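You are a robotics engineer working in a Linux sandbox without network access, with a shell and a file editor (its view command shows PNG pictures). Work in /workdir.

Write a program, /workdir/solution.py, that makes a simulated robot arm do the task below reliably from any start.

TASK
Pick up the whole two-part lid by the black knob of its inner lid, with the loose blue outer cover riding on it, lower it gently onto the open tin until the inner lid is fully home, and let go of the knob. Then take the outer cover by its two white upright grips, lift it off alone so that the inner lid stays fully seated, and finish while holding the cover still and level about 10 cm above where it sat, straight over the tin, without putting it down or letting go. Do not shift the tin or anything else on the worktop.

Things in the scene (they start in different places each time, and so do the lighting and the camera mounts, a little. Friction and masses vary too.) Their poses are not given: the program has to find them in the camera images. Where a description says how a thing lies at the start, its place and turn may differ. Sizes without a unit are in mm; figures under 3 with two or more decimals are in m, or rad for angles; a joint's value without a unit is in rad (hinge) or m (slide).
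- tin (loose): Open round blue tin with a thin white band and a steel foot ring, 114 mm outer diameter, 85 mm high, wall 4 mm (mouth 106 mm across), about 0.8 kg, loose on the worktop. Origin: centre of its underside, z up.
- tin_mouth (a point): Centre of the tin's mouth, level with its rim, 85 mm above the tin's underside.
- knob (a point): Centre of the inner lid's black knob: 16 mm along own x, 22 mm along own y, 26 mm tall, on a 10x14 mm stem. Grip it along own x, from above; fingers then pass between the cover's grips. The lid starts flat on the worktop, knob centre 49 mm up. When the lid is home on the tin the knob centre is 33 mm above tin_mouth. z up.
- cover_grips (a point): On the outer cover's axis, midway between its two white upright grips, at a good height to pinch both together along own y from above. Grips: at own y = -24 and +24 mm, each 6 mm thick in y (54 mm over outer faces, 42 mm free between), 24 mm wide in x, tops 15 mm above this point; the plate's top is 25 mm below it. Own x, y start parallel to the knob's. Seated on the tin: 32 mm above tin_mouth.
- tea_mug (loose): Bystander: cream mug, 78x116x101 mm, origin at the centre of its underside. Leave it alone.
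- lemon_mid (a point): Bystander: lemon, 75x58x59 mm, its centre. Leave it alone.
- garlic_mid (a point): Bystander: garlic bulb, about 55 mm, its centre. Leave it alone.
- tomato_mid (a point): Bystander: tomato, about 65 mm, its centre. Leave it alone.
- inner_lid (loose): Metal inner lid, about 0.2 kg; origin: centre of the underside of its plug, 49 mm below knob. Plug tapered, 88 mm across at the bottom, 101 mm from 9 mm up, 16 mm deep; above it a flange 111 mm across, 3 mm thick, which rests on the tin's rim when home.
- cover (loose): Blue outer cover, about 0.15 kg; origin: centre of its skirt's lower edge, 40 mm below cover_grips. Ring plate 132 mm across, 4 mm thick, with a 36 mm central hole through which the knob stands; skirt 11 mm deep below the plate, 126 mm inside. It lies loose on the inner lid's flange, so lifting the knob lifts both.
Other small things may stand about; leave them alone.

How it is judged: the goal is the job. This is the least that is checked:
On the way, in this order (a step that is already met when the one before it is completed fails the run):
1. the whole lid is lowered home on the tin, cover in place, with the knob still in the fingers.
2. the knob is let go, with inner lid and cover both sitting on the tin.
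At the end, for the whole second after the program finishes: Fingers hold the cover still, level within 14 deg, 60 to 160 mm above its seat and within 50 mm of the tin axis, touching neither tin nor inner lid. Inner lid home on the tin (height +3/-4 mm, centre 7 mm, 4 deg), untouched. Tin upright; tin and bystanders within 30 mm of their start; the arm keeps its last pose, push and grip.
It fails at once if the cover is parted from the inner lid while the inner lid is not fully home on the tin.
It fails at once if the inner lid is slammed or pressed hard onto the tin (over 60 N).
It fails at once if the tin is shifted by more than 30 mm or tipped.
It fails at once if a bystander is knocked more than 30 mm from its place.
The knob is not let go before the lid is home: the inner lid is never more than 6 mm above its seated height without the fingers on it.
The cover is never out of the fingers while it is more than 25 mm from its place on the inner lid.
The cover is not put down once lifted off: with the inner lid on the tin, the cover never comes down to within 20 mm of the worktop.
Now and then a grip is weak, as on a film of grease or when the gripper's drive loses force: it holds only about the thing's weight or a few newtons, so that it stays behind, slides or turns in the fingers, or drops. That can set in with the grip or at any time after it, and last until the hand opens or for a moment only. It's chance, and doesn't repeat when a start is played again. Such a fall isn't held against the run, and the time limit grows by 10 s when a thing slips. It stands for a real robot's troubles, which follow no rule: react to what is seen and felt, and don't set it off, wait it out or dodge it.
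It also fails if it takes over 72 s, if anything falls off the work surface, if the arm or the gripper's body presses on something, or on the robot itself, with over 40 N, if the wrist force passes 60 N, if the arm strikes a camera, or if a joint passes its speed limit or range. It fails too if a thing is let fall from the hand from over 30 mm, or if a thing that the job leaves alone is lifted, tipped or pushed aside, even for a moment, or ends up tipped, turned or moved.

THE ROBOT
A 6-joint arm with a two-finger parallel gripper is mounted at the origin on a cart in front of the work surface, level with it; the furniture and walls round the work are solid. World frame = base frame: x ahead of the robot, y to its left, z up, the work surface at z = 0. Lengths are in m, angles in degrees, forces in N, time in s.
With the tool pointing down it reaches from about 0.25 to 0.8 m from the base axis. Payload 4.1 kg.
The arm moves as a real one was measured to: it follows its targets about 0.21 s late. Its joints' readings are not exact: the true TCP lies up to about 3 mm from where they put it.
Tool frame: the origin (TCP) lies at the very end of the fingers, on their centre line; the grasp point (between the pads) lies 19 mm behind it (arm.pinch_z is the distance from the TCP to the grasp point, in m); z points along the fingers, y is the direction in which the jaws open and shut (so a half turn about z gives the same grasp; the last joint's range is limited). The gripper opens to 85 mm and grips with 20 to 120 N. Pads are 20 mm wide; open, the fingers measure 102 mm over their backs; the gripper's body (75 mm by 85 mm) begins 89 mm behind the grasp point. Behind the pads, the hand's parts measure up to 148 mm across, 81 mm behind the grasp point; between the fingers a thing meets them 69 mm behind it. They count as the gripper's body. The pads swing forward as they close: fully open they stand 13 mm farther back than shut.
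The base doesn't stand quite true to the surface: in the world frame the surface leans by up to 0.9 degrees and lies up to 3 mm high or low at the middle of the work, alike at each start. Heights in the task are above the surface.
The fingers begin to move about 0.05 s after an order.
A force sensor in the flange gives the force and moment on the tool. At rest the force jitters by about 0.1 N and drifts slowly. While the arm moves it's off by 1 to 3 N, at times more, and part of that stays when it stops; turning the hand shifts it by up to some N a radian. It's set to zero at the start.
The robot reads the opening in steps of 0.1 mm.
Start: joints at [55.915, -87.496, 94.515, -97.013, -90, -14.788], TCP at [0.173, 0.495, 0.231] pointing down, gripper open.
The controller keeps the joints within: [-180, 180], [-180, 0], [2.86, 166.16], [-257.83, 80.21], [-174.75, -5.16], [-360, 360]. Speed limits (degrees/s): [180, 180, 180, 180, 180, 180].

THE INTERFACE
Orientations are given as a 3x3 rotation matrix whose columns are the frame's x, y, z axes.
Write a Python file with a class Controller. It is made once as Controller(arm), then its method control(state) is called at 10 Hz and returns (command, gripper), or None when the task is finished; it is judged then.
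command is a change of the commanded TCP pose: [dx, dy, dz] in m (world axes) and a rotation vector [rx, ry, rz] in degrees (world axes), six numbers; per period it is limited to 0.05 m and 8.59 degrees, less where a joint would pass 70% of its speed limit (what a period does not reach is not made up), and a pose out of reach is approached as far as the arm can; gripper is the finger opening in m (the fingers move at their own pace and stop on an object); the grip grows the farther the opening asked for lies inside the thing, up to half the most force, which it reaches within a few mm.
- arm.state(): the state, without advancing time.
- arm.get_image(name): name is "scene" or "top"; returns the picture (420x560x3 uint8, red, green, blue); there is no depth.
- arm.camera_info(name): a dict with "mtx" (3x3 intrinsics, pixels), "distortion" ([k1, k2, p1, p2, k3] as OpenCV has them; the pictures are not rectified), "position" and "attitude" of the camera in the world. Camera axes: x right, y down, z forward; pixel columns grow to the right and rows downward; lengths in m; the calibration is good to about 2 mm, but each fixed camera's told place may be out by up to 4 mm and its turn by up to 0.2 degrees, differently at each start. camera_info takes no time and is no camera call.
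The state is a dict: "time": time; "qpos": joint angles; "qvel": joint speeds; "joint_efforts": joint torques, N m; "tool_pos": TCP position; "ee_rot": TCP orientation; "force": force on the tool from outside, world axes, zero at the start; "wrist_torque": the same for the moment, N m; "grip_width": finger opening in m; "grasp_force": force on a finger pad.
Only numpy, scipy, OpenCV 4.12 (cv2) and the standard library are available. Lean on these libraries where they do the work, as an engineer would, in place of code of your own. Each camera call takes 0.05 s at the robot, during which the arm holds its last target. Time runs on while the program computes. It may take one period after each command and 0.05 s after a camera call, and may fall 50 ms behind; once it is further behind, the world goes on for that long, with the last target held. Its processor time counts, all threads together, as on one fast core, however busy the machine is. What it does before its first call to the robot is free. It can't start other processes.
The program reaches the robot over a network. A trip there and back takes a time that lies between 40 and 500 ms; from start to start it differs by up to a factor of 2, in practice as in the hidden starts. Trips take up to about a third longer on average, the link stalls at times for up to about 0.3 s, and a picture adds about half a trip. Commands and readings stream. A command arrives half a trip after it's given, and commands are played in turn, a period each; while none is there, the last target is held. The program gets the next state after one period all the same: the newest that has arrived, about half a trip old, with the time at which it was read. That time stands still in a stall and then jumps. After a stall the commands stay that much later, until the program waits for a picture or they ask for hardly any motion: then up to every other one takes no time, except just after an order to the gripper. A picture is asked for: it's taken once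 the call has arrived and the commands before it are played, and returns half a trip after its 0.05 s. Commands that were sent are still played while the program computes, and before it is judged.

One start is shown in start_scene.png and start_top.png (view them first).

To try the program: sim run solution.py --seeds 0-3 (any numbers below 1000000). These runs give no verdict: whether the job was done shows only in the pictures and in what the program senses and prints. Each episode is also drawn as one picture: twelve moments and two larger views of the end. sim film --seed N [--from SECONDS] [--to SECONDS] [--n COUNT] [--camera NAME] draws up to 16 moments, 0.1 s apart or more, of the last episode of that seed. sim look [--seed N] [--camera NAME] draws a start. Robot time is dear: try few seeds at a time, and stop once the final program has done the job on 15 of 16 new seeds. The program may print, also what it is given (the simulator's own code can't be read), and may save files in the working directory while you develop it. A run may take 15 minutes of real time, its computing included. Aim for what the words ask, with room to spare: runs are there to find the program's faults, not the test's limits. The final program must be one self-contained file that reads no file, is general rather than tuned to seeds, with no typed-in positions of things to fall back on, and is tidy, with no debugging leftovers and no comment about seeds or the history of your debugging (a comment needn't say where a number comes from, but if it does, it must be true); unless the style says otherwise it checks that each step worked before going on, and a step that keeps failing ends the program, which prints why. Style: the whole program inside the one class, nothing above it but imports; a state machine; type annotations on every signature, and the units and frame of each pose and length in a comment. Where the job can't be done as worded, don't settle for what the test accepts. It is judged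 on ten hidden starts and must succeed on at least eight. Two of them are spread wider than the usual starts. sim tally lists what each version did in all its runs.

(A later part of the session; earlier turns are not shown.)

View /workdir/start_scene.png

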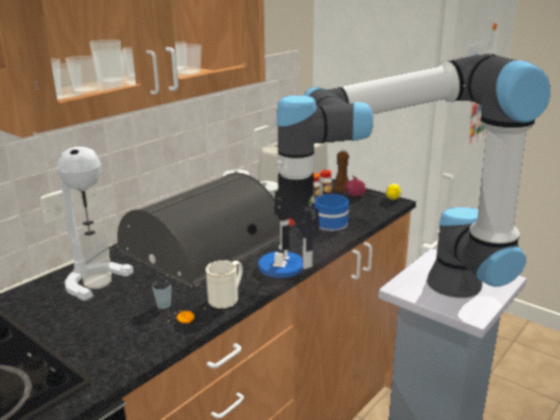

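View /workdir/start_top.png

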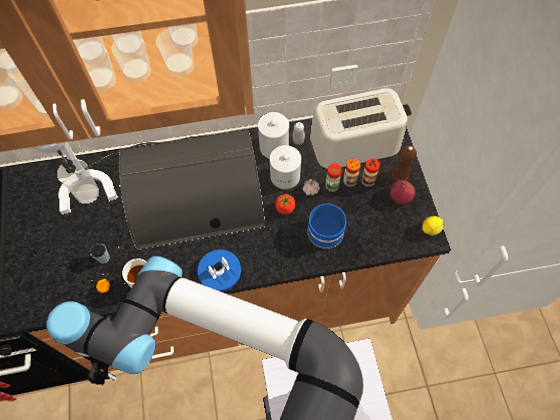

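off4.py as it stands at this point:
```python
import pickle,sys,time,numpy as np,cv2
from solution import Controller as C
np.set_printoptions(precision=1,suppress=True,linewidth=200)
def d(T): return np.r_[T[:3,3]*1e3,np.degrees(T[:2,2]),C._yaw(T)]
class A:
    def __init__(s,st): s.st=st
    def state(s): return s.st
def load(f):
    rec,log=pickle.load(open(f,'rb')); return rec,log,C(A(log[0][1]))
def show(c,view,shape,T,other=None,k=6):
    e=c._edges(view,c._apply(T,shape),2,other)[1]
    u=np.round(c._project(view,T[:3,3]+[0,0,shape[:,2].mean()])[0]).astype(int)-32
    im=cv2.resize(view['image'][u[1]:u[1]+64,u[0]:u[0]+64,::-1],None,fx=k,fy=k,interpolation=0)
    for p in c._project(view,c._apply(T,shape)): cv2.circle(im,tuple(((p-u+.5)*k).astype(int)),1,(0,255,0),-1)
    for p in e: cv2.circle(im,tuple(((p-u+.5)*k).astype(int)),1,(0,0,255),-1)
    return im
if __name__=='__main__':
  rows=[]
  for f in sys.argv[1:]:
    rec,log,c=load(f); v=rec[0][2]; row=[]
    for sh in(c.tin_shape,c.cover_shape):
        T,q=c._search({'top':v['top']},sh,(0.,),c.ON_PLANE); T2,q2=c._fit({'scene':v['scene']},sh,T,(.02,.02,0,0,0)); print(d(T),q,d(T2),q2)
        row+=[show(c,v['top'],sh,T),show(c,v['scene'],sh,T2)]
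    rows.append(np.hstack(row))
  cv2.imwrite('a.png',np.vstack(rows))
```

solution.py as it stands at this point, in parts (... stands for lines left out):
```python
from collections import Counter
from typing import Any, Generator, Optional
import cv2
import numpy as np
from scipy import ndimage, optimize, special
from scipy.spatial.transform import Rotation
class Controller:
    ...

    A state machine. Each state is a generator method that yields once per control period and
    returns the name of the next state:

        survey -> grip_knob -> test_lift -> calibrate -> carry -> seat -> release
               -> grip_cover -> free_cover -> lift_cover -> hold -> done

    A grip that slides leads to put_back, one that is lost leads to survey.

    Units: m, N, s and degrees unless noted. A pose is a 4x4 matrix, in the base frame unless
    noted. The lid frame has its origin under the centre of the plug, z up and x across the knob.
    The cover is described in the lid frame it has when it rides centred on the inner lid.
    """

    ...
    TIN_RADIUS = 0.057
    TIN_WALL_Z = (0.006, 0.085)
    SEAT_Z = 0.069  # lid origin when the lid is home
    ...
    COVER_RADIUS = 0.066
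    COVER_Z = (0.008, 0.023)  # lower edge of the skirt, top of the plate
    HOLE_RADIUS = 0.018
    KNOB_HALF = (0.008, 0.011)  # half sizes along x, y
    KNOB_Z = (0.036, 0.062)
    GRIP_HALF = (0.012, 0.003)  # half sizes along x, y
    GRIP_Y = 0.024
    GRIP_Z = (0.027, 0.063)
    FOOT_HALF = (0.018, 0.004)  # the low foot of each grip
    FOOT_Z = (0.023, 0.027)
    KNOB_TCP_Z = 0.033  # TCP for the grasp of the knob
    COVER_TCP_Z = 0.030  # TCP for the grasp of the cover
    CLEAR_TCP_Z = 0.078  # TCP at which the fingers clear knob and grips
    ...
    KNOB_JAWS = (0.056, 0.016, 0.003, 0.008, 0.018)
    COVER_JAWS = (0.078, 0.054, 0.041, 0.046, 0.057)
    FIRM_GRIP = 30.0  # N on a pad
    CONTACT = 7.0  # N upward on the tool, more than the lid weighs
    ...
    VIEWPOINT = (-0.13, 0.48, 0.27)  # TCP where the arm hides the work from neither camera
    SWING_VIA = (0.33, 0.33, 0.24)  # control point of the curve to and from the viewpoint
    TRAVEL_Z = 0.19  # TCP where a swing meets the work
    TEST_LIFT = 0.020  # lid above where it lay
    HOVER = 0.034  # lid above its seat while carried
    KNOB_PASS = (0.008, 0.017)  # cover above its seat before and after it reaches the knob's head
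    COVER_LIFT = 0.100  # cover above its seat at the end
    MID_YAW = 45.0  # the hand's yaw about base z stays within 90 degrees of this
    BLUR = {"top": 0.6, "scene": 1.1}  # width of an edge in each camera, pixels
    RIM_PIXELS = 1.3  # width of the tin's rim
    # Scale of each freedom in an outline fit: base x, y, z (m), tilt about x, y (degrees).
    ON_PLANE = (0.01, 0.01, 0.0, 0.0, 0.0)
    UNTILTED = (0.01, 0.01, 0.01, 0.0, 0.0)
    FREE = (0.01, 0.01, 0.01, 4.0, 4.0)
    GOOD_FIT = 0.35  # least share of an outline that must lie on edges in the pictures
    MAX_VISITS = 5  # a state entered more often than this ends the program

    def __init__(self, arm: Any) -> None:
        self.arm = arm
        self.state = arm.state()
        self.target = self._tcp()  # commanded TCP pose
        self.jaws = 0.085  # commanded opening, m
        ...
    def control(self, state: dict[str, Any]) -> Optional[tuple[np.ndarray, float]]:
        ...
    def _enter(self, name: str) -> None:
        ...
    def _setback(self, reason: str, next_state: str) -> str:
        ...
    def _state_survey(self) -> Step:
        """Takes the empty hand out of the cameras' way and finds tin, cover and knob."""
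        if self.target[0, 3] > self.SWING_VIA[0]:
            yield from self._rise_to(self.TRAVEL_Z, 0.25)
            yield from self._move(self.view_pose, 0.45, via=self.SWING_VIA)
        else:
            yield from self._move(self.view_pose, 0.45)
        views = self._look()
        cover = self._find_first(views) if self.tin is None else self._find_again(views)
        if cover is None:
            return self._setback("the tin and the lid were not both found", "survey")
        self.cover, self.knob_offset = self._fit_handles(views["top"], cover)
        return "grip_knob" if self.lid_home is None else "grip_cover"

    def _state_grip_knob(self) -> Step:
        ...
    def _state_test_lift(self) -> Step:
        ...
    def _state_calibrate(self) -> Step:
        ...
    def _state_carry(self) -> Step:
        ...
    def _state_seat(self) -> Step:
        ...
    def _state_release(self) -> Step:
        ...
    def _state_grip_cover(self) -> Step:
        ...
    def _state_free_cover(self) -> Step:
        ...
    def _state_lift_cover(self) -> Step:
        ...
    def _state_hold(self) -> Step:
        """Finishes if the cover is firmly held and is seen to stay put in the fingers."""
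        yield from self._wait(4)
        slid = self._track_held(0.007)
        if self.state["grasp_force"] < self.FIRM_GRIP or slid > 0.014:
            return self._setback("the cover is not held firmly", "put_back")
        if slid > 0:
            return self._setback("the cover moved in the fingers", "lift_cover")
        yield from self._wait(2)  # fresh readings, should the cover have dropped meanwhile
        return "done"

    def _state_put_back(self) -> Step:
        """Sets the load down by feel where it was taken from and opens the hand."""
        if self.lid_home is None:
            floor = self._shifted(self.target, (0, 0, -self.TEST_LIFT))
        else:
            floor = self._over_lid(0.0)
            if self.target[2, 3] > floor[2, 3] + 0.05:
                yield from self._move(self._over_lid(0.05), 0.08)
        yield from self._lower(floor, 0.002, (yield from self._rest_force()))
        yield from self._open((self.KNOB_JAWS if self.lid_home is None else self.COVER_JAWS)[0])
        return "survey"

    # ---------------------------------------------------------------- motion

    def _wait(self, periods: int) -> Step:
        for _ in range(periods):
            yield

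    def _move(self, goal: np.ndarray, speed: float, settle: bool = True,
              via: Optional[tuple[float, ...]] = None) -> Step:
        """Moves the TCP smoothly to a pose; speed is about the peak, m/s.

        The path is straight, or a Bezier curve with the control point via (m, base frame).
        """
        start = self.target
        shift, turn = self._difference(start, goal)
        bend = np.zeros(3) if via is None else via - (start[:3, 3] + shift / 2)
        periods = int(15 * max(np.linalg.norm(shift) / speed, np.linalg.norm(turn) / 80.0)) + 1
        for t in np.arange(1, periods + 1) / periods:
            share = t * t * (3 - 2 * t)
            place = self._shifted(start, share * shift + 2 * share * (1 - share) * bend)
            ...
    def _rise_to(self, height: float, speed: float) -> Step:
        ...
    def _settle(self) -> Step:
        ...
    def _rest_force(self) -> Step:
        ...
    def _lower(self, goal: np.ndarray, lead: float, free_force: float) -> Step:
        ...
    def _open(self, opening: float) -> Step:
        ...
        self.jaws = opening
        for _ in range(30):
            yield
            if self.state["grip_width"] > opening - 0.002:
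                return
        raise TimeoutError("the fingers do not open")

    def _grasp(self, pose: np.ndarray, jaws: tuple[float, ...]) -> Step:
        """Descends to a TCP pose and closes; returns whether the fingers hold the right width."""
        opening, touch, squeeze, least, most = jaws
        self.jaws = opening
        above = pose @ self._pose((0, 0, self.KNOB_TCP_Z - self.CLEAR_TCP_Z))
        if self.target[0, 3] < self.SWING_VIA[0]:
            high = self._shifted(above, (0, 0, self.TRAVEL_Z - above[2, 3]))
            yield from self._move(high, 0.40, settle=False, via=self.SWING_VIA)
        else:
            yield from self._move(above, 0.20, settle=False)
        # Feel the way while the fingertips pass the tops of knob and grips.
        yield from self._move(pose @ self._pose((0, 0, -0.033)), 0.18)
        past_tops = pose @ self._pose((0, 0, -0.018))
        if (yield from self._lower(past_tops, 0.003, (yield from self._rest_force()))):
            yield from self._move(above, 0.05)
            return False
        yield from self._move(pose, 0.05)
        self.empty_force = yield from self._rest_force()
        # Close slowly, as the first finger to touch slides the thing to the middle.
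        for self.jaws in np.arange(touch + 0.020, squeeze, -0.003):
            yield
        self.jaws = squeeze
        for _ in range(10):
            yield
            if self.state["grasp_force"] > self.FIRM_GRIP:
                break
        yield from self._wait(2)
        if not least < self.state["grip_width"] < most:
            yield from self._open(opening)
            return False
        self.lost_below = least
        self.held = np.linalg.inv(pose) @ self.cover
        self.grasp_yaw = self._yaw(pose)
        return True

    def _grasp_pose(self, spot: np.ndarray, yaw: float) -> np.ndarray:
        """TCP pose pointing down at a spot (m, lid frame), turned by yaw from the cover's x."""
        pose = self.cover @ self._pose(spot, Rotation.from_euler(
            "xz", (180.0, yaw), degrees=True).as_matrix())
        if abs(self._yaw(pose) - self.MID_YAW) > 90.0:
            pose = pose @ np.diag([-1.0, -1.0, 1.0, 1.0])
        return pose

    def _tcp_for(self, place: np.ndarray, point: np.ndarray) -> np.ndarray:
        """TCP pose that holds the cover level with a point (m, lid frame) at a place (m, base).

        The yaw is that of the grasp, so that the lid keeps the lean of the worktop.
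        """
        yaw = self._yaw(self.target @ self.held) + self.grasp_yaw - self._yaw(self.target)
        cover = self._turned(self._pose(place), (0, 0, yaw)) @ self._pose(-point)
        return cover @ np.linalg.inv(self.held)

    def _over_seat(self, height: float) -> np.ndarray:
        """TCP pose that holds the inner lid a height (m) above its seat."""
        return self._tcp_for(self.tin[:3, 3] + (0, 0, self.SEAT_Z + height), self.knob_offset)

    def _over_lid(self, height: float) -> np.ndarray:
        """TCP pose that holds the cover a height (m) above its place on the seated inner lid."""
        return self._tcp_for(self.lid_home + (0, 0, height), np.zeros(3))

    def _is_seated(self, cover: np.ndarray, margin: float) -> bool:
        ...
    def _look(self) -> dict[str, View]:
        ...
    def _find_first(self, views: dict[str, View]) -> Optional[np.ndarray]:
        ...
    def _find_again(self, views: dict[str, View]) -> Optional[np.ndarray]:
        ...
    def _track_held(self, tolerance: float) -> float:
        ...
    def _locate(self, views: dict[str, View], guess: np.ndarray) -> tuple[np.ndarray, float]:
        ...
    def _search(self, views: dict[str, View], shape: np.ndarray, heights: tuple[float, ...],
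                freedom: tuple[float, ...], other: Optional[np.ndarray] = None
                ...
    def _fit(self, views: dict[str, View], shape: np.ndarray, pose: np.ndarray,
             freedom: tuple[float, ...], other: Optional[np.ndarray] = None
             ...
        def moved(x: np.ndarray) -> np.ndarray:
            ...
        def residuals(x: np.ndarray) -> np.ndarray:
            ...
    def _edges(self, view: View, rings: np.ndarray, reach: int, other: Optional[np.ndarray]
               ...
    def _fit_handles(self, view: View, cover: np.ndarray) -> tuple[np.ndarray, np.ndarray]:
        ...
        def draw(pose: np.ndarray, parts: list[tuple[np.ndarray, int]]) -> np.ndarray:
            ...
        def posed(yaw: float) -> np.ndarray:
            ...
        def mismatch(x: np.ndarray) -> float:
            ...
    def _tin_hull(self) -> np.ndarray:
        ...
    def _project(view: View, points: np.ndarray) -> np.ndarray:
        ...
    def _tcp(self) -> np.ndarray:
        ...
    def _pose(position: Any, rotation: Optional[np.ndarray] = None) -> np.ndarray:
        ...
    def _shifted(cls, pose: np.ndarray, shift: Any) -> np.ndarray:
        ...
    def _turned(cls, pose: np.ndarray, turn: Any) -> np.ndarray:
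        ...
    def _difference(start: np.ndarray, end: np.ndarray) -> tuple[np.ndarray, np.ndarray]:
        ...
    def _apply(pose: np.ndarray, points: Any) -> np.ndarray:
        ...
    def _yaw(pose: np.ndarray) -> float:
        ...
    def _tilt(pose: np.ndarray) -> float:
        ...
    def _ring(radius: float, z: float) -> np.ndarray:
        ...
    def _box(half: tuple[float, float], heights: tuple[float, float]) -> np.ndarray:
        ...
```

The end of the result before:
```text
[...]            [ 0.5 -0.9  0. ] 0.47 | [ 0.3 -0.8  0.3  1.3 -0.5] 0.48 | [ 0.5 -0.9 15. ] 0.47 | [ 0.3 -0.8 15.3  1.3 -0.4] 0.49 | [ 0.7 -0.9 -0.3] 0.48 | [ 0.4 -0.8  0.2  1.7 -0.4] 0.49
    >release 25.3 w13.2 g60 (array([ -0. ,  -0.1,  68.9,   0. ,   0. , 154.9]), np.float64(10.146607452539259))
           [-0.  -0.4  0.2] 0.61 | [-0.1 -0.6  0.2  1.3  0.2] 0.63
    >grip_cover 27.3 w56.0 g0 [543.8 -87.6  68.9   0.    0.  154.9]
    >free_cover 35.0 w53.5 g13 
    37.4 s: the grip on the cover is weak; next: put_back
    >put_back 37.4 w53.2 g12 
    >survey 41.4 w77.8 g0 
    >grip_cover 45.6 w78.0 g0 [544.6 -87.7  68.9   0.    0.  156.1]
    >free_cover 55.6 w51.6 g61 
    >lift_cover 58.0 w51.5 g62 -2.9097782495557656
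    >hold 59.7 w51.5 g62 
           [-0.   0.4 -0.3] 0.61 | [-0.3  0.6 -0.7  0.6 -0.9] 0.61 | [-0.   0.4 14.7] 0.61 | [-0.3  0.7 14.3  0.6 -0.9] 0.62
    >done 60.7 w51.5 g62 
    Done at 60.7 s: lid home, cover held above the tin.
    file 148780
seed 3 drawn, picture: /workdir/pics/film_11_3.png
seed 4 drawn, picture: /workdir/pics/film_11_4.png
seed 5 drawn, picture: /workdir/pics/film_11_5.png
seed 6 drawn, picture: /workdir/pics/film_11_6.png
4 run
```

```bash
cd /workdir; python - <<'E'
s=open('solution.py').read()
def rep(a,b):
    global s
    assert s.count(a)==1,a
    s=s.replace(a,b)
def between(a,b,new):
    global s
    i=s.index(a); j=s.index(b,i); s=s[:i]+new+s[j:]
between("    def _state_put_back","    # ---------------------------------------------------------------- motion",'''    def _state_put_back(self) -> Step:
        """Sets the load down by feel, opens the hand, and grips anew if it lies as expected."""
        if self.lid_home is None:
            floor = self._shifted(self.target, (0, 0, -self.TEST_LIFT))
            rest_z, jaws, regrip = self.cover[2, 3], self.KNOB_JAWS, "grip_knob"
        else:
            floor = self._over_lid(0.0)
            rest_z, jaws, regrip = self.lid_home[2], self.COVER_JAWS, "grip_cover"
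            if self.target[2, 3] > floor[2, 3] + 0.05:
                yield from self._move(self._over_lid(0.05), 0.10)
        self.lost_below = None
        yield from self._lower(floor, 0.003, (yield from self._rest_force()))
        expected = self._tcp() @ self.held
        expected[2, 3] = rest_z
        still_held = self.state["grip_width"] > jaws[3]
        yield from self._open(jaws[0])
        seen, quality = self._locate(self._look(), expected)
        shift, _ = self._difference(expected, seen)
        if (not still_held or quality < self.GOOD_FIT or self._tilt(seen) > 3.0
                or np.linalg.norm(shift) > (0.005 if self.calibrated else 0.012)
                or self.visits["put_back"] > 2):
            return "survey"
        self.cover = expected
        return regrip

''')
between("    def _grasp(self","    def _grasp_pose",'''    def _grasp(self, pose: np.ndarray, jaws: tuple[float, ...]) -> Step:
        """Goes to a TCP pose and closes; returns whether the fingers hold the right width."""
        opening, touch, squeeze, least, most = jaws
        self.jaws = opening
        shift, turn = self._difference(self.target, pose)
        if np.linalg.norm(shift) > 0.025 or np.linalg.norm(turn) > 5.0:
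            if not (yield from self._approach(pose)):
                return False
        yield from self._move(pose, 0.06)
        self.empty_force = yield from self._rest_force()
        for attempt in range(2):
            if attempt:
                print(f"{self.state['time']:.1f} s: the grip feels weak; closing again")
                yield from self._open(touch + 0.020)
            # Close slowly, as the first finger to touch slides the thing to the middle.
            for width in np.arange(touch + 0.020, squeeze, -0.003):
                self.jaws = float(width)
                yield
            self.jaws = squeeze
            for _ in range(8):
                yield
                if self.state["grasp_force"] > self.FIRM_GRIP:
                    break
            yield from self._wait(2)
            if not least < self.state["grip_width"] < most:
                yield from self._open(opening)
                return False
            if self.state["grasp_force"] > self.FIRM_GRIP:
                break
        self.lost_below = least
        self.held = np.linalg.inv(pose) @ self.cover
        self.grasp_yaw = self._yaw(pose)
        return True

    def _approach(self, pose: np.ndarray) -> Step:
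        """Comes down towards a grasp pose; returns whether the fingers got past the tops freely."""
        above = pose @ self._pose((0, 0, self.KNOB_TCP_Z - self.CLEAR_TCP_Z))
        if self._at_viewpoint():
            high = self._shifted(above, (0, 0, self.TRAVEL_Z - above[2, 3]))
            yield from self._move(high, 0.45, settle=False, via=self.SWING_VIA)
        else:
            yield from self._rise_to(above[2, 3], 0.12)
            yield from self._move(above, 0.20, settle=False)
        # Feel the way while the fingertips pass the tops of knob and grips.
        yield from self._move(pose @ self._pose((0, 0, -0.033)), 0.18)
        past_tops = pose @ self._pose((0, 0, -0.018))
        if (yield from self._lower(past_tops, 0.003, (yield from self._rest_force()))):
            yield from self._move(above, 0.05)
            return False
        return True

    def _at_viewpoint(self) -> bool:
        return bool(np.allclose(self.target, self.view_pose, atol=1e-4))

''')
between("        if self.target[0, 3] > self.SWING_VIA[0]:","        views = self._look()",'''        if self.tin is None or self._at_viewpoint():
            yield from self._move(self.view_pose, 0.45)
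        else:
            yield from self._rise_to(self.TRAVEL_Z, 0.25)
            yield from self._move(self.view_pose, 0.50, via=self.SWING_VIA)
''')
rep('''        return "grip_knob" if self.lid_home is None else "grip_cover"
''','''        if self.lid_home is None:
            return "grip_knob"
        knob = self._apply(self.cover, self.knob_offset)
        if (self.knob_offset.any() and self._is_seated(self.cover, 0.003)
                and np.linalg.norm((knob - self.lid_home)[:2]) > 0.004):
            self.lid_home = np.append(knob[:2], self.lid_home[2])
        return "grip_cover"
''')
rep('''        if self.state["grasp_force"] < self.FIRM_GRIP or slid > 0.014:
''','''        weak = self.state["grasp_force"] < self.FIRM_GRIP
        if slid > 0.014 or (weak and (slid or self.state["time"] < self.LAST_REGRIP)):
''')
rep("    MAX_VISITS =","    LAST_REGRIP = 55.0  # s; later there is no time to renew a weak grip that still holds\n    MAX_VISITS =")
rep("    A grip that slides leads to put_back, one that is lost leads to survey.","    A grip that is weak or slides leads to put_back, one that is lost leads to survey.")
open('solution.py','w').write(s)
w=open('wrap.txt').read()
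w=w.replace("INJECT[s.n%len(INJECT)]","INJECT[s.n]")
open('wrap.txt','w').write(w)
E
(cat solution.py wrap.txt; echo "INJECT={133073:('carry',1.5,3,.03),131616:('carry',3.0,3,.03),157437:('hold',0.1,3,.065),148780:('seat',0.1,3,.03)}") > dev.py; sim run dev.py --seeds 3-6
```

```text
seed 3: ran (58.75 s, 0.99 s of it while the program computed)
  peaks (forces smoothed over 0.04 s; joint_speed as a share of its limit): {'wrist_N': 12.08, 'joint_speed': 0.5}
  printed:
    >survey 0.0 w85.4 g0 
    >grip_knob 1.7 w85.0 g0 (array([439. , 131. ,   0. ,   0. ,   0. , 133.7]), array([ 510. , -118.3]), array([0., 0., 0.]))
    11.3 s: the grip feels weak; closing again
    >test_lift 13.1 w13.3 g59 
    >calibrate 14.6 w13.2 g59 
           [ 0.8 -1.3 -0.7] 0.63 | [ 0.9 -1.6 -0.2 -0.2  0.9] 0.64 | [ 1.3 -2.3 -3.2] 0.65 | [ 1.5 -2.6 -2.7 -0.9  1.2] 0.67
    >carry 17.3 w12.7 g66 (array([ 0.4, -0.2, 33. ]), array([1.1, 2.7, 0. ]), np.float64(3.7))
    INJECT carry 1.5
    19.5 s: the load slipped out of the fingers; next: survey
    >survey 19.5 w3.7 g0 
    >grip_knob 22.8 w3.0 g0 (array([494.1,  95.9,   0. ,   0. ,   0. ,  24.7]), array([ 509.6, -116.8]), array([-5.8,  5.5,  0. ]))
    >test_lift 32.5 w13.3 g58 
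           [ 0.  -0.2  1.9] 0.54 | [-1.2  0.   1.9  2.7 -0.1] 0.65 | [ 0.1 -0.2 16.9] 0.54 | [-1.2  0.1 16.9  2.6 -0.1] 0.65
    >carry 34.0 w13.2 g58 (array([-5.5,  5.8, 33. ]), array([1.1, 2.7, 0. ]), np.float64(3.9))
    >seat 37.1 w13.2 g58 
           [ 0.4 -0.4  0.7] 0.46 | [ 0.1  0.1  1.7  2.2 -1.2] 0.51 | [ 0.4 -0.4 15.6] 0.45 | [ 0.1  0.1 16.6  2.2 -1.1] 0.51 | [-0.1 -0.2  1. ] 0.44 | [-0.8 -0.4  1.5  5.4 -0.4] 0.52
    >release 42.6 w13.2 g59 (array([ 7.8, -2.7, 69.2,  0. ,  0. , 24.7]), np.float64(8.565544837718889))
           [-1.3  0.8  1.1] 0.53 | [-2.3  0.7  1.4  4.3 -0.1] 0.61
    >grip_cover 44.3 w56.0 g0 [ 517.4 -119.5   69.2    0.     0.    24.7]
    >free_cover 52.0 w51.7 g60 
    >lift_cover 54.7 w51.6 g62 -1.160850828155264
    >hold 56.4 w51.6 g62 
           [ 1.6 -0.7  1.2] 0.56 | [-0.6  0.2  0.3  2.7 -0.2] 0.64 | [ 1.7 -0.7 16.2] 0.56 | [-0.6  0.2 15.3  2.7 -0.2] 0.64
    >done 57.4 w51.6 g62 
    Done at 57.4 s: lid home, cover held above the tin.
    file 133073
seed 4: ran (66.95 s, 0.41 s of it while the program computed)
  peaks (forces smoothed over 0.04 s; joint_speed as a share of its limit): {'wrist_N': 28.97, 'joint_speed': 0.51}
  printed:
    >survey 0.0 w85.4 g0 
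    >grip_knob 1.7 w85.0 g0 (array([ 484.9, -243.2,    0. ,    0. ,    0. ,   18.1]), array([460.4,  94.4]), array([0., 0., 0.]))
    >test_lift 12.8 w13.2 g59 
    >calibrate 14.3 w13.1 g59 
           [-2.3 -1.5 -1. ] 0.65 | [-2.2 -1.8 -0.9 -0.   0.6] 0.65 | [-8.4  1.5 -0.9] 0.65 | [-8.2  1.3 -0.7 -0.4  0.2] 0.65
    >carry 17.0 w13.1 g59 (array([-4.6,  0.2, 33. ]), array([ 7.7, -1.3,  0. ]), np.float64(4.4))
    INJECT carry 3.0
    >seat 20.9 w10.7 g61 
           [ -2.5 -10.8 -13.4] 0.36 | [ -1.3 -15.5 -18.    0.4  11.5] 0.53 | [ -2.6 -10.7   1.5] 0.35 | [ -1.1 -15.7  -3.1   0.3  11.4] 0.53 | [ 1.6 -0.9 -7.1] 0.57 | [ 0.4 -0.  -4.8  0.7 -2.7] 0.57
    >release 25.8 w10.7 g61 (array([ 0.4, -0. , 69. ,  0. ,  0. , 17.6]), np.float64(8.897448370808672))
           [ 1.5 -0.8 -2. ] 0.54 | [-0.1  0.2  0.7  0.7 -3. ] 0.57
    >grip_cover 27.5 w56.0 g0 [465.4  90.7  69.    0.    0.   17.6]
    >free_cover 35.3 w52.0 g59 
    37.7 s: the cover drags the inner lid along; next: put_back
    >put_back 37.7 w51.8 g63 
           [ 0.9 -1.2 -1.4] 0.41 | [ 0.1 -0.3  0.7  1.3 -2.5] 0.42
    >grip_cover 41.5 w76.5 g0 [465.7  90.8  69.   -0.1  -0.   17.6]
    >free_cover 43.9 w52.0 g60 
    46.3 s: the cover drags the inner lid along; next: put_back
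    >put_back 46.3 w51.8 g63 
           [ 0.7 -1.1 -1.4] 0.40 | [-0.2  0.   1.6  1.5 -3.7] 0.43
    >grip_cover 49.8 w76.5 g0 [465.7  90.7  69.   -0.1  -0.   17.6]
    >free_cover 52.2 w52.0 g60 
    54.6 s: the cover drags the inner lid along; next: put_back
    >put_back 54.6 w51.8 g63 
           [ 0.7 -1.2 -1.5] 0.41 | [-0.2 -0.2  0.8  1.1 -2.7] 0.43
    >survey 58.2 w78.0 g0 
    65.6 s: the arm does not reach its target; next: failed
    >failed 65.6 w78.0 g0 
    Giving up at 65.6 s: the arm does not reach its target.
    file 131616
seed 5: ran (48.43 s, 0.4 s of it while the program computed)
  peaks (forces smoothed over 0.04 s; joint_speed as a share of its limit): {'wrist_N': 12.51, 'joint_speed': 0.43}
  printed:
    >survey 0.0 w85.4 g0 
    >grip_knob 1.7 w85.0 g0 (array([ 540.6, -235.8,    0. ,    0. ,    0. ,   69.1]), array([443.9, 161.8]), array([0., 0., 0.]))
    >test_lift 12.2 w13.2 g59 
    >calibrate 13.7 w13.2 g59 
           [1.  1.5 0. ] 0.57 | [ 1.3  0.8  0.7 -0.7  1.4] 0.62 | [ 1.2  3.7 -0.7] 0.53 | [ 1.3  2.9  0.8 -1.   2.1] 0.64
    >carry 16.4 w13.2 g59 (array([ 1.7,  0.6, 33. ]), array([ 3.7, -0.1,  0. ]), np.float64(4.1))
    >seat 20.7 w13.2 g59 
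           [ 1.6 -1.3 -3. ] 0.46 | [ 1.2 -1.2 -2.1  2.5 -0.5] 0.51 | [ 1.5 -1.2 12. ] 0.45 | [ 1.2 -1.2 12.8  2.5 -0.5] 0.51 | [ 1.6 -1.4 -1.9] 0.50 | [ 1.3 -1.2 -1.4  0.7 -0.4] 0.51
    >release 26.0 w13.2 g60 (array([ 0.5,  0. , 70.1,  0. ,  0. , 69.1]), np.float64(8.010681011542811))
           [ 1.8 -1.1 -2.1] 0.54 | [ 1.6 -1.  -1.7  0.5 -0.3] 0.56
    >grip_cover 27.8 w56.0 g0 [444.8 159.2  70.1   0.    0.   69.1]
    >free_cover 35.4 w51.6 g60 
    >lift_cover 38.0 w51.5 g63 -1.9164768947565032
    >hold 39.8 w51.5 g63 
    INJECT hold 0.1
    40.1 s: the cover is not held firmly; next: put_back
           [0. 0. 0.] 0.00 | [0. 0. 0. 0. 0.] 0.00 | [0. 0. 0.] 0.00 | [0. 0. 0. 0. 0.] 0.00
    >put_back 40.1 w64.9 g0 
    40.8 s: the load slipped out of the fingers; next: survey
    >survey 40.8 w41.1 g0 
    47.1 s: the arm does not reach its target; next: failed
    >failed 47.1 w41.0 g0 
    Giving up at 47.1 s: the arm does not reach its target.
    file 157437
seed 6: ran (25.47 s, 0.42 s of it while the program computed)
  peaks (forces smoothed over 0.04 s; joint_speed as a share of its limit): {'wrist_N': 29.02, 'joint_speed': 0.55}
  printed:
    >survey 0.0 w85.4 g0 
    >grip_knob 1.7 w85.0 g0 (array([495.8, 163.6,   0. ,   0. ,   0. , 154.9]), array([546.4, -86.8]), array([-0., -0.,  0.]))
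    >test_lift 11.2 w13.2 g59 
    >calibrate 12.7 w13.2 g59 
           [ 0.5 -0.8 -0.8] 0.64 | [ 0.4 -0.9 -0.6  0.   0.7] 0.64 | [ 2.2  3.2 -0.8] 0.66 | [ 2.2  3.1 -0.7 -0.1  0. ] 0.67
    >carry 15.4 w13.2 g59 (array([-2.1, -2.1, 33. ]), array([-1.6,  0.1,  0. ]), np.float64(4.3))
    >seat 19.0 w13.2 g59 
    INJECT seat 0.1
    24.0 s: the arm does not reach its target; next: failed
           [ 0.8 -1.  -0.1] 0.48 | [ 0.4 -0.7  0.4  1.4 -0.6] 0.49 | [ 0.9 -1.  14.7] 0.48 | [ 0.3 -0.7 15.4  1.4 -0.5] 0.48
    >failed 24.0 w10.9 g62 
    Giving up at 24.0 s: the arm does not reach its target.
    file 148780
seed 3 drawn, picture: /workdir/pics/film_15_3.png
seed 4 drawn, picture: /workdir/pics/film_15_4.png
seed 5 drawn, picture: /workdir/pics/film_15_5.png
seed 6 drawn, picture: /workdir/pics/film_15_6.png
4 run
```

```bash
cd /workdir; python - <<'E'
from off4 import *
rec,log,c=load('data/r131616.pkl')
rows=[]
for s,st,v,tin,held in rec[3:7]:
    T=c._shifted(tin,(0,0,.069)); print(s)
    rows.append(np.vstack([show(c,v[k],c.tin_shape,tin,None,7) for k in v]))
cv2.imwrite('a.png',np.hstack(rows))
for s,st,T,w in log:
    if 19.6<st['time']<25.9 or 35<st['time']<38: print(s,'%.2f %.1f %.1f'%(st['time'],T[2,3]*1e3,st['tool_pos'][2]*1e3),st['force'],st['wrist_torque']*100,'%.1f'%(st['grip_width']*1e3))
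E
sim film --seed 4 --from 50 --to 64 --n 8 --camera top
```

View /workdir/a.png

View /workdir/pics/film_15_4.png

```text
seat
seat
release
put_back
carry 19.62 136.0 135.8 [ 0.9  0.5 -3.4] [ 1.7 -1.   0.8] 13.1
carry 19.71 136.0 135.8 [-0.6 -0.1 -4.6] [1.4 0.5 1.7] 13.1
carry 19.82 136.0 135.8 [-0.1  1.1 -3.3] [ 1.2 -0.9  0.9] 13.1
carry 19.92 136.0 135.8 [ 1.3 -1.8 -2.7] [ 3.4 -1.   1.2] 13.1
carry 20.02 136.0 135.7 [ 2.  -1.3 -4.3] [ 1.9 -2.8  1.5] 13.1
carry 20.12 136.0 135.7 [ 1.1 -0.4 -3.6] [ 3.1 -1.9  0.3] 13.1
carry 20.22 136.0 135.7 [ 3.5  0.2 -2.9] [ 4.3 -4.6  0.9] 13.1
carry 20.32 136.0 135.9 [ 1.9 -2.3  0.7] [-1.7 -5.9  0.6] 22.8
carry 20.41 136.0 136.0 [ 3.4 -1.2  0.5] [ 0.5 -7.4  0.6] 29.9
carry 20.51 136.0 136.0 [ 2.  -1.2  0.6] [ 0.7 -6.4  1.2] 30.0
carry 20.62 136.0 136.0 [ 5.  -3.3  0.9] [-49.8 -85.2  -4.7] 20.4
carry 20.72 136.0 136.2 [ 3.1 -3.2  1.3] [-43.1 -32.3  -2.8] 10.7
carry 20.82 136.0 136.2 [ 3.6 -5.2  1. ] [-108.1  -57.2   -2.2] 10.7
carry 20.92 136.0 136.2 [ 3.1 -4.7  0.8] [-94.3 -46.4  -0.7] 10.7
seat 21.44 138.1 136.2 [ 3.  -5.3  1.4] [-115.4  -47.    -0.8] 10.7
seat 21.54 141.9 136.3 [ 2.2 -3.7 -1. ] [-89.2 -34.2  -0.8] 10.7
seat 21.63 143.9 136.9 [ 2.9 -3.8 -2.7] [-95.9 -23.6   0.6] 10.7
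seat 21.74 143.9 138.8 [ 1.6 -1.4 -5.6] [-42.5  -2.5  -1.5] 10.7
seat 21.84 143.9 141.0 [ 1.4 -1.4 -4.7] [-49.1  -3.7  -0.8] 10.7
seat 21.94 143.9 142.4 [ 2.  -2.1 -4. ] [-57.5  -4.6  -1.1] 10.7
seat 22.04 143.9 143.1 [ 2.9 -0.9 -4.8] [-57.6  -4.6   0.9] 10.7
seat 22.14 143.9 143.4 [ 2.7 -1.5 -4.7] [-59.1  -3.7  -1.5] 10.7
seat 22.24 143.9 143.6 [ 2.7 -1.3 -4.8] [-58.9  -4.9  -0.2] 10.7
seat 22.34 143.9 143.6 [ 2.8 -1.4 -4.9] [-59.4  -5.2  -1.3] 10.7
seat 22.44 143.9 143.6 [ 2.4 -1.1 -4.8] [-59.2  -4.2   0.1] 10.7
seat 22.54 143.9 143.6 [ 2.6 -1.  -4.7] [-59.6  -4.7  -0.2] 10.7
seat 22.64 143.9 143.6 [ 2.4 -1.2 -4.7] [-59.2  -3.8  -0.8] 10.7
seat 22.74 143.9 143.6 [ 2.7 -1.2 -4.6] [-59.6  -4.6  -1.1] 10.7
seat 22.84 142.9 143.6 [ 2.7 -1.1 -4.7] [-58.7  -4.5  -0.9] 10.7
seat 22.94 141.9 143.5 [ 2.7 -1.5 -4.9] [-59.6  -4.7  -0.2] 10.7
seat 23.03 141.0 143.1 [ 2.6 -1.1 -4.4] [-59.7  -5.   -0.1] 10.7
seat 23.14 140.6 142.2 [ 2.2 -1.4 -4.3] [-60.2  -3.7  -0.5] 10.7
seat 23.24 139.7 141.4 [ 2.2 -1.6 -3.6] [-61.   -3.6  -0.3] 10.7
seat 23.34 138.9 140.7 [ 2.  -1.7 -4. ] [-61.6  -2.9  -0.4] 10.7
seat 23.44 138.2 140.0 [ 2.2 -1.8 -4. ] [-60.6  -3.7  -1.4] 10.7
seat 23.54 137.5 139.2 [ 2.1 -1.7 -4.3] [-60.8  -4.7  -0.6] 10.7
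seat 23.64 136.7 138.5 [ 2.4 -1.7 -4.5] [-61.1  -3.5  -1. ] 10.7
seat 23.74 136.0 137.7 [ 1.8 -1.9 -4.2] [-61.8  -3.5   0.4] 10.7
seat 23.84 135.2 137.0 [ 2.2 -1.7 -4. ] [-61.1  -1.7  -1. ] 10.7
seat 23.94 134.5 136.2 [ 1.8 -1.6 -4. ] [-60.8  -2.9  -0.2] 10.7
seat 24.04 133.7 135.5 [ 2.6 -1.2 -3.6] [-60.5  -3.2  -1.3] 10.7
seat 24.14 133.0 134.7 [ 2.2 -1.8 -4. ] [-62.   -3.   -1.7] 10.7
seat 24.24 132.2 134.0 [ 1.9 -1.6 -4.1] [-61.8  -2.6  -0.5] 10.7
seat 24.33 131.5 133.3 [ 1.7 -1.2 -4.1] [-59.8  -3.6  -0.9] 10.7
seat 24.43 130.8 132.6 [ 2.5 -1.8 -4.3] [-60.6  -3.   -0.2] 10.7
seat 24.53 130.1 131.9 [ 1.9 -1.7 -3.6] [-56.4  -3.1  -0.8] 10.7
seat 24.64 129.4 131.1 [ 2.2 -1.4 -3.4] [-55.8  -4.   -0.6] 10.7
seat 24.74 128.6 130.4 [ 2.3 -1.5 -3.4] [-53.6  -5.   -0.3] 10.7
seat 24.84 127.9 129.7 [ 2.4 -1.7 -3.2] [-52.7  -5.1  -1.3] 10.7
seat 24.94 127.2 129.0 [ 2.2 -2.  -2.4] [-49.   -3.8  -0.7] 10.7
seat 25.04 126.5 128.4 [ 1.7 -2.9  0.9] [-43.    0.4   0.8] 10.7
seat 25.14 125.9 128.0 [-3.  -3.3 12.3] [  3.  140.3  28.3] 10.7
seat 25.24 127.4 127.9 [-7.9 -4.2 24.2] [ 51.1 293.   57.7] 10.7
seat 25.34 127.4 127.9 [-7.5 -4.1 24.2] [ 61.4 275.4  55.4] 10.7
seat 25.44 127.4 128.0 [-4.1 -3.7 16. ] [ 29.9 176.   37.5] 10.7
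seat 25.53 127.4 128.0 [-2.3 -3.5 12.1] [ 15.6 121.1  25.2] 10.7
seat 25.64 127.4 128.0 [-0.9 -3.1 10.4] [ 8.1 84.2 18.5] 10.7
seat 25.74 127.4 128.0 [-0.6 -3.4  9.8] [ 5.8 73.9 16.5] 10.7
seat 25.84 127.4 128.0 [-0.7 -3.2  9.4] [ 5.1 70.6 15.4] 10.7
grip_cover 35.09 99.0 99.8 [-3.4  4.3 14.6] [ 67.1 124.9   6. ] 52.0
grip_cover 35.18 99.0 99.8 [-3.7  4.2 14.7] [ 67.7 124.9   5.7] 52.0
grip_cover 35.29 99.0 99.8 [-3.7  4.2 14.6] [ 67.5 125.    5.4] 52.0
free_cover 35.39 100.5 99.8 [-3.9  4.5 14.6] [ 67.4 125.7   5.8] 52.0
free_cover 35.49 102.0 99.9 [-2.4  4.7 11.3] [63.8 85.   3. ] 52.0
free_cover 35.59 104.5 100.3 [0.8 4.5 0.7] [ 53.1 -16.4  -4. ] 51.9
free_cover 35.69 107.0 101.0 [-0.1  3.9 -2.4] [24.5  5.2 -2.1] 51.9
free_cover 35.79 107.0 102.8 [ 0.4  4.3 -2.1] [15.7  2.4 -2.8] 51.9
free_cover 35.89 107.0 104.8 [ 0.2  3.9 -1.6] [11.7  1.5 -3.6] 51.9
free_cover 35.99 107.0 106.0 [-0.1  3.6 -1.8] [11.4  0.3 -2.5] 51.9
free_cover 36.09 107.0 106.5 [-0.1  4.5 -1.9] [11.6  0.2 -2.7] 51.9
free_cover 36.19 107.0 106.8 [ 0.3  4.1 -2.1] [11.  -0.7 -2.9] 51.9
free_cover 36.29 107.0 106.8 [ 0.2  4.2 -2.1] [12.1 -0.4 -2.8] 51.9
free_cover 36.39 107.0 106.9 [-0.1  4.2 -2.3] [11.7 -0.9 -2.5] 51.9
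free_cover 36.49 107.0 106.9 [ 0.   4.  -2.2] [11.8 -0.9 -2.5] 51.9
free_cover 36.59 108.4 106.9 [ 0.1  3.9 -2.1] [12.6 -0.8 -2.8] 51.9
free_cover 36.69 111.5 107.0 [ 0.   4.1 -2.2] [12.  -0.2 -3.3] 51.9
free_cover 36.79 114.6 107.8 [-0.1  4.1 -2.2] [12.  -1.2 -2.7] 51.9
free_cover 36.89 116.0 109.7 [ 0.2  4.  -2.6] [11.2  0.2 -2.7] 51.9
free_cover 36.99 116.0 112.0 [ 0.3  3.2 -4.3] [ 2.7  6.2 -2.2] 51.8
free_cover 37.09 116.0 114.0 [ 0.2  3.1 -4.8] [-6.   5.2 -2.3] 51.8
free_cover 37.19 116.0 115.0 [ 0.2  3.2 -4.8] [-2.5  5.8 -2.2] 51.8
free_cover 37.27 116.0 115.4 [-0.5  3.7 -4.3] [ 3.9  4.8 -1.8] 51.8
free_cover 37.27 116.0 115.4 [-0.5  3.7 -4.3] [ 3.9  4.8 -1.8] 51.8
free_cover 37.49 116.0 115.7 [-0.2  3.7 -4.6] [ 4.2  3.5 -1.9] 51.8
free_cover 37.59 116.0 115.7 [-0.2  3.9 -4.7] [ 5.   4.  -2.5] 51.8
free_cover 37.69 116.0 115.7 [ 0.1  3.5 -4.6] [ 5.1  4.1 -2.2] 51.8
put_back 37.78 116.0 115.7 [-0.2  3.7 -4.5] [ 4.1  4.1 -1.9] 51.8
put_back 37.89 116.0 115.7 [ 0.1  3.8 -4.6] [ 4.8  4.4 -2.9] 51.8
put_back 37.99 116.0 115.7 [-0.1  3.5 -4.8] [ 4.   3.8 -2.2] 51.8
picture: /workdir/pics/part_0_4.png
```

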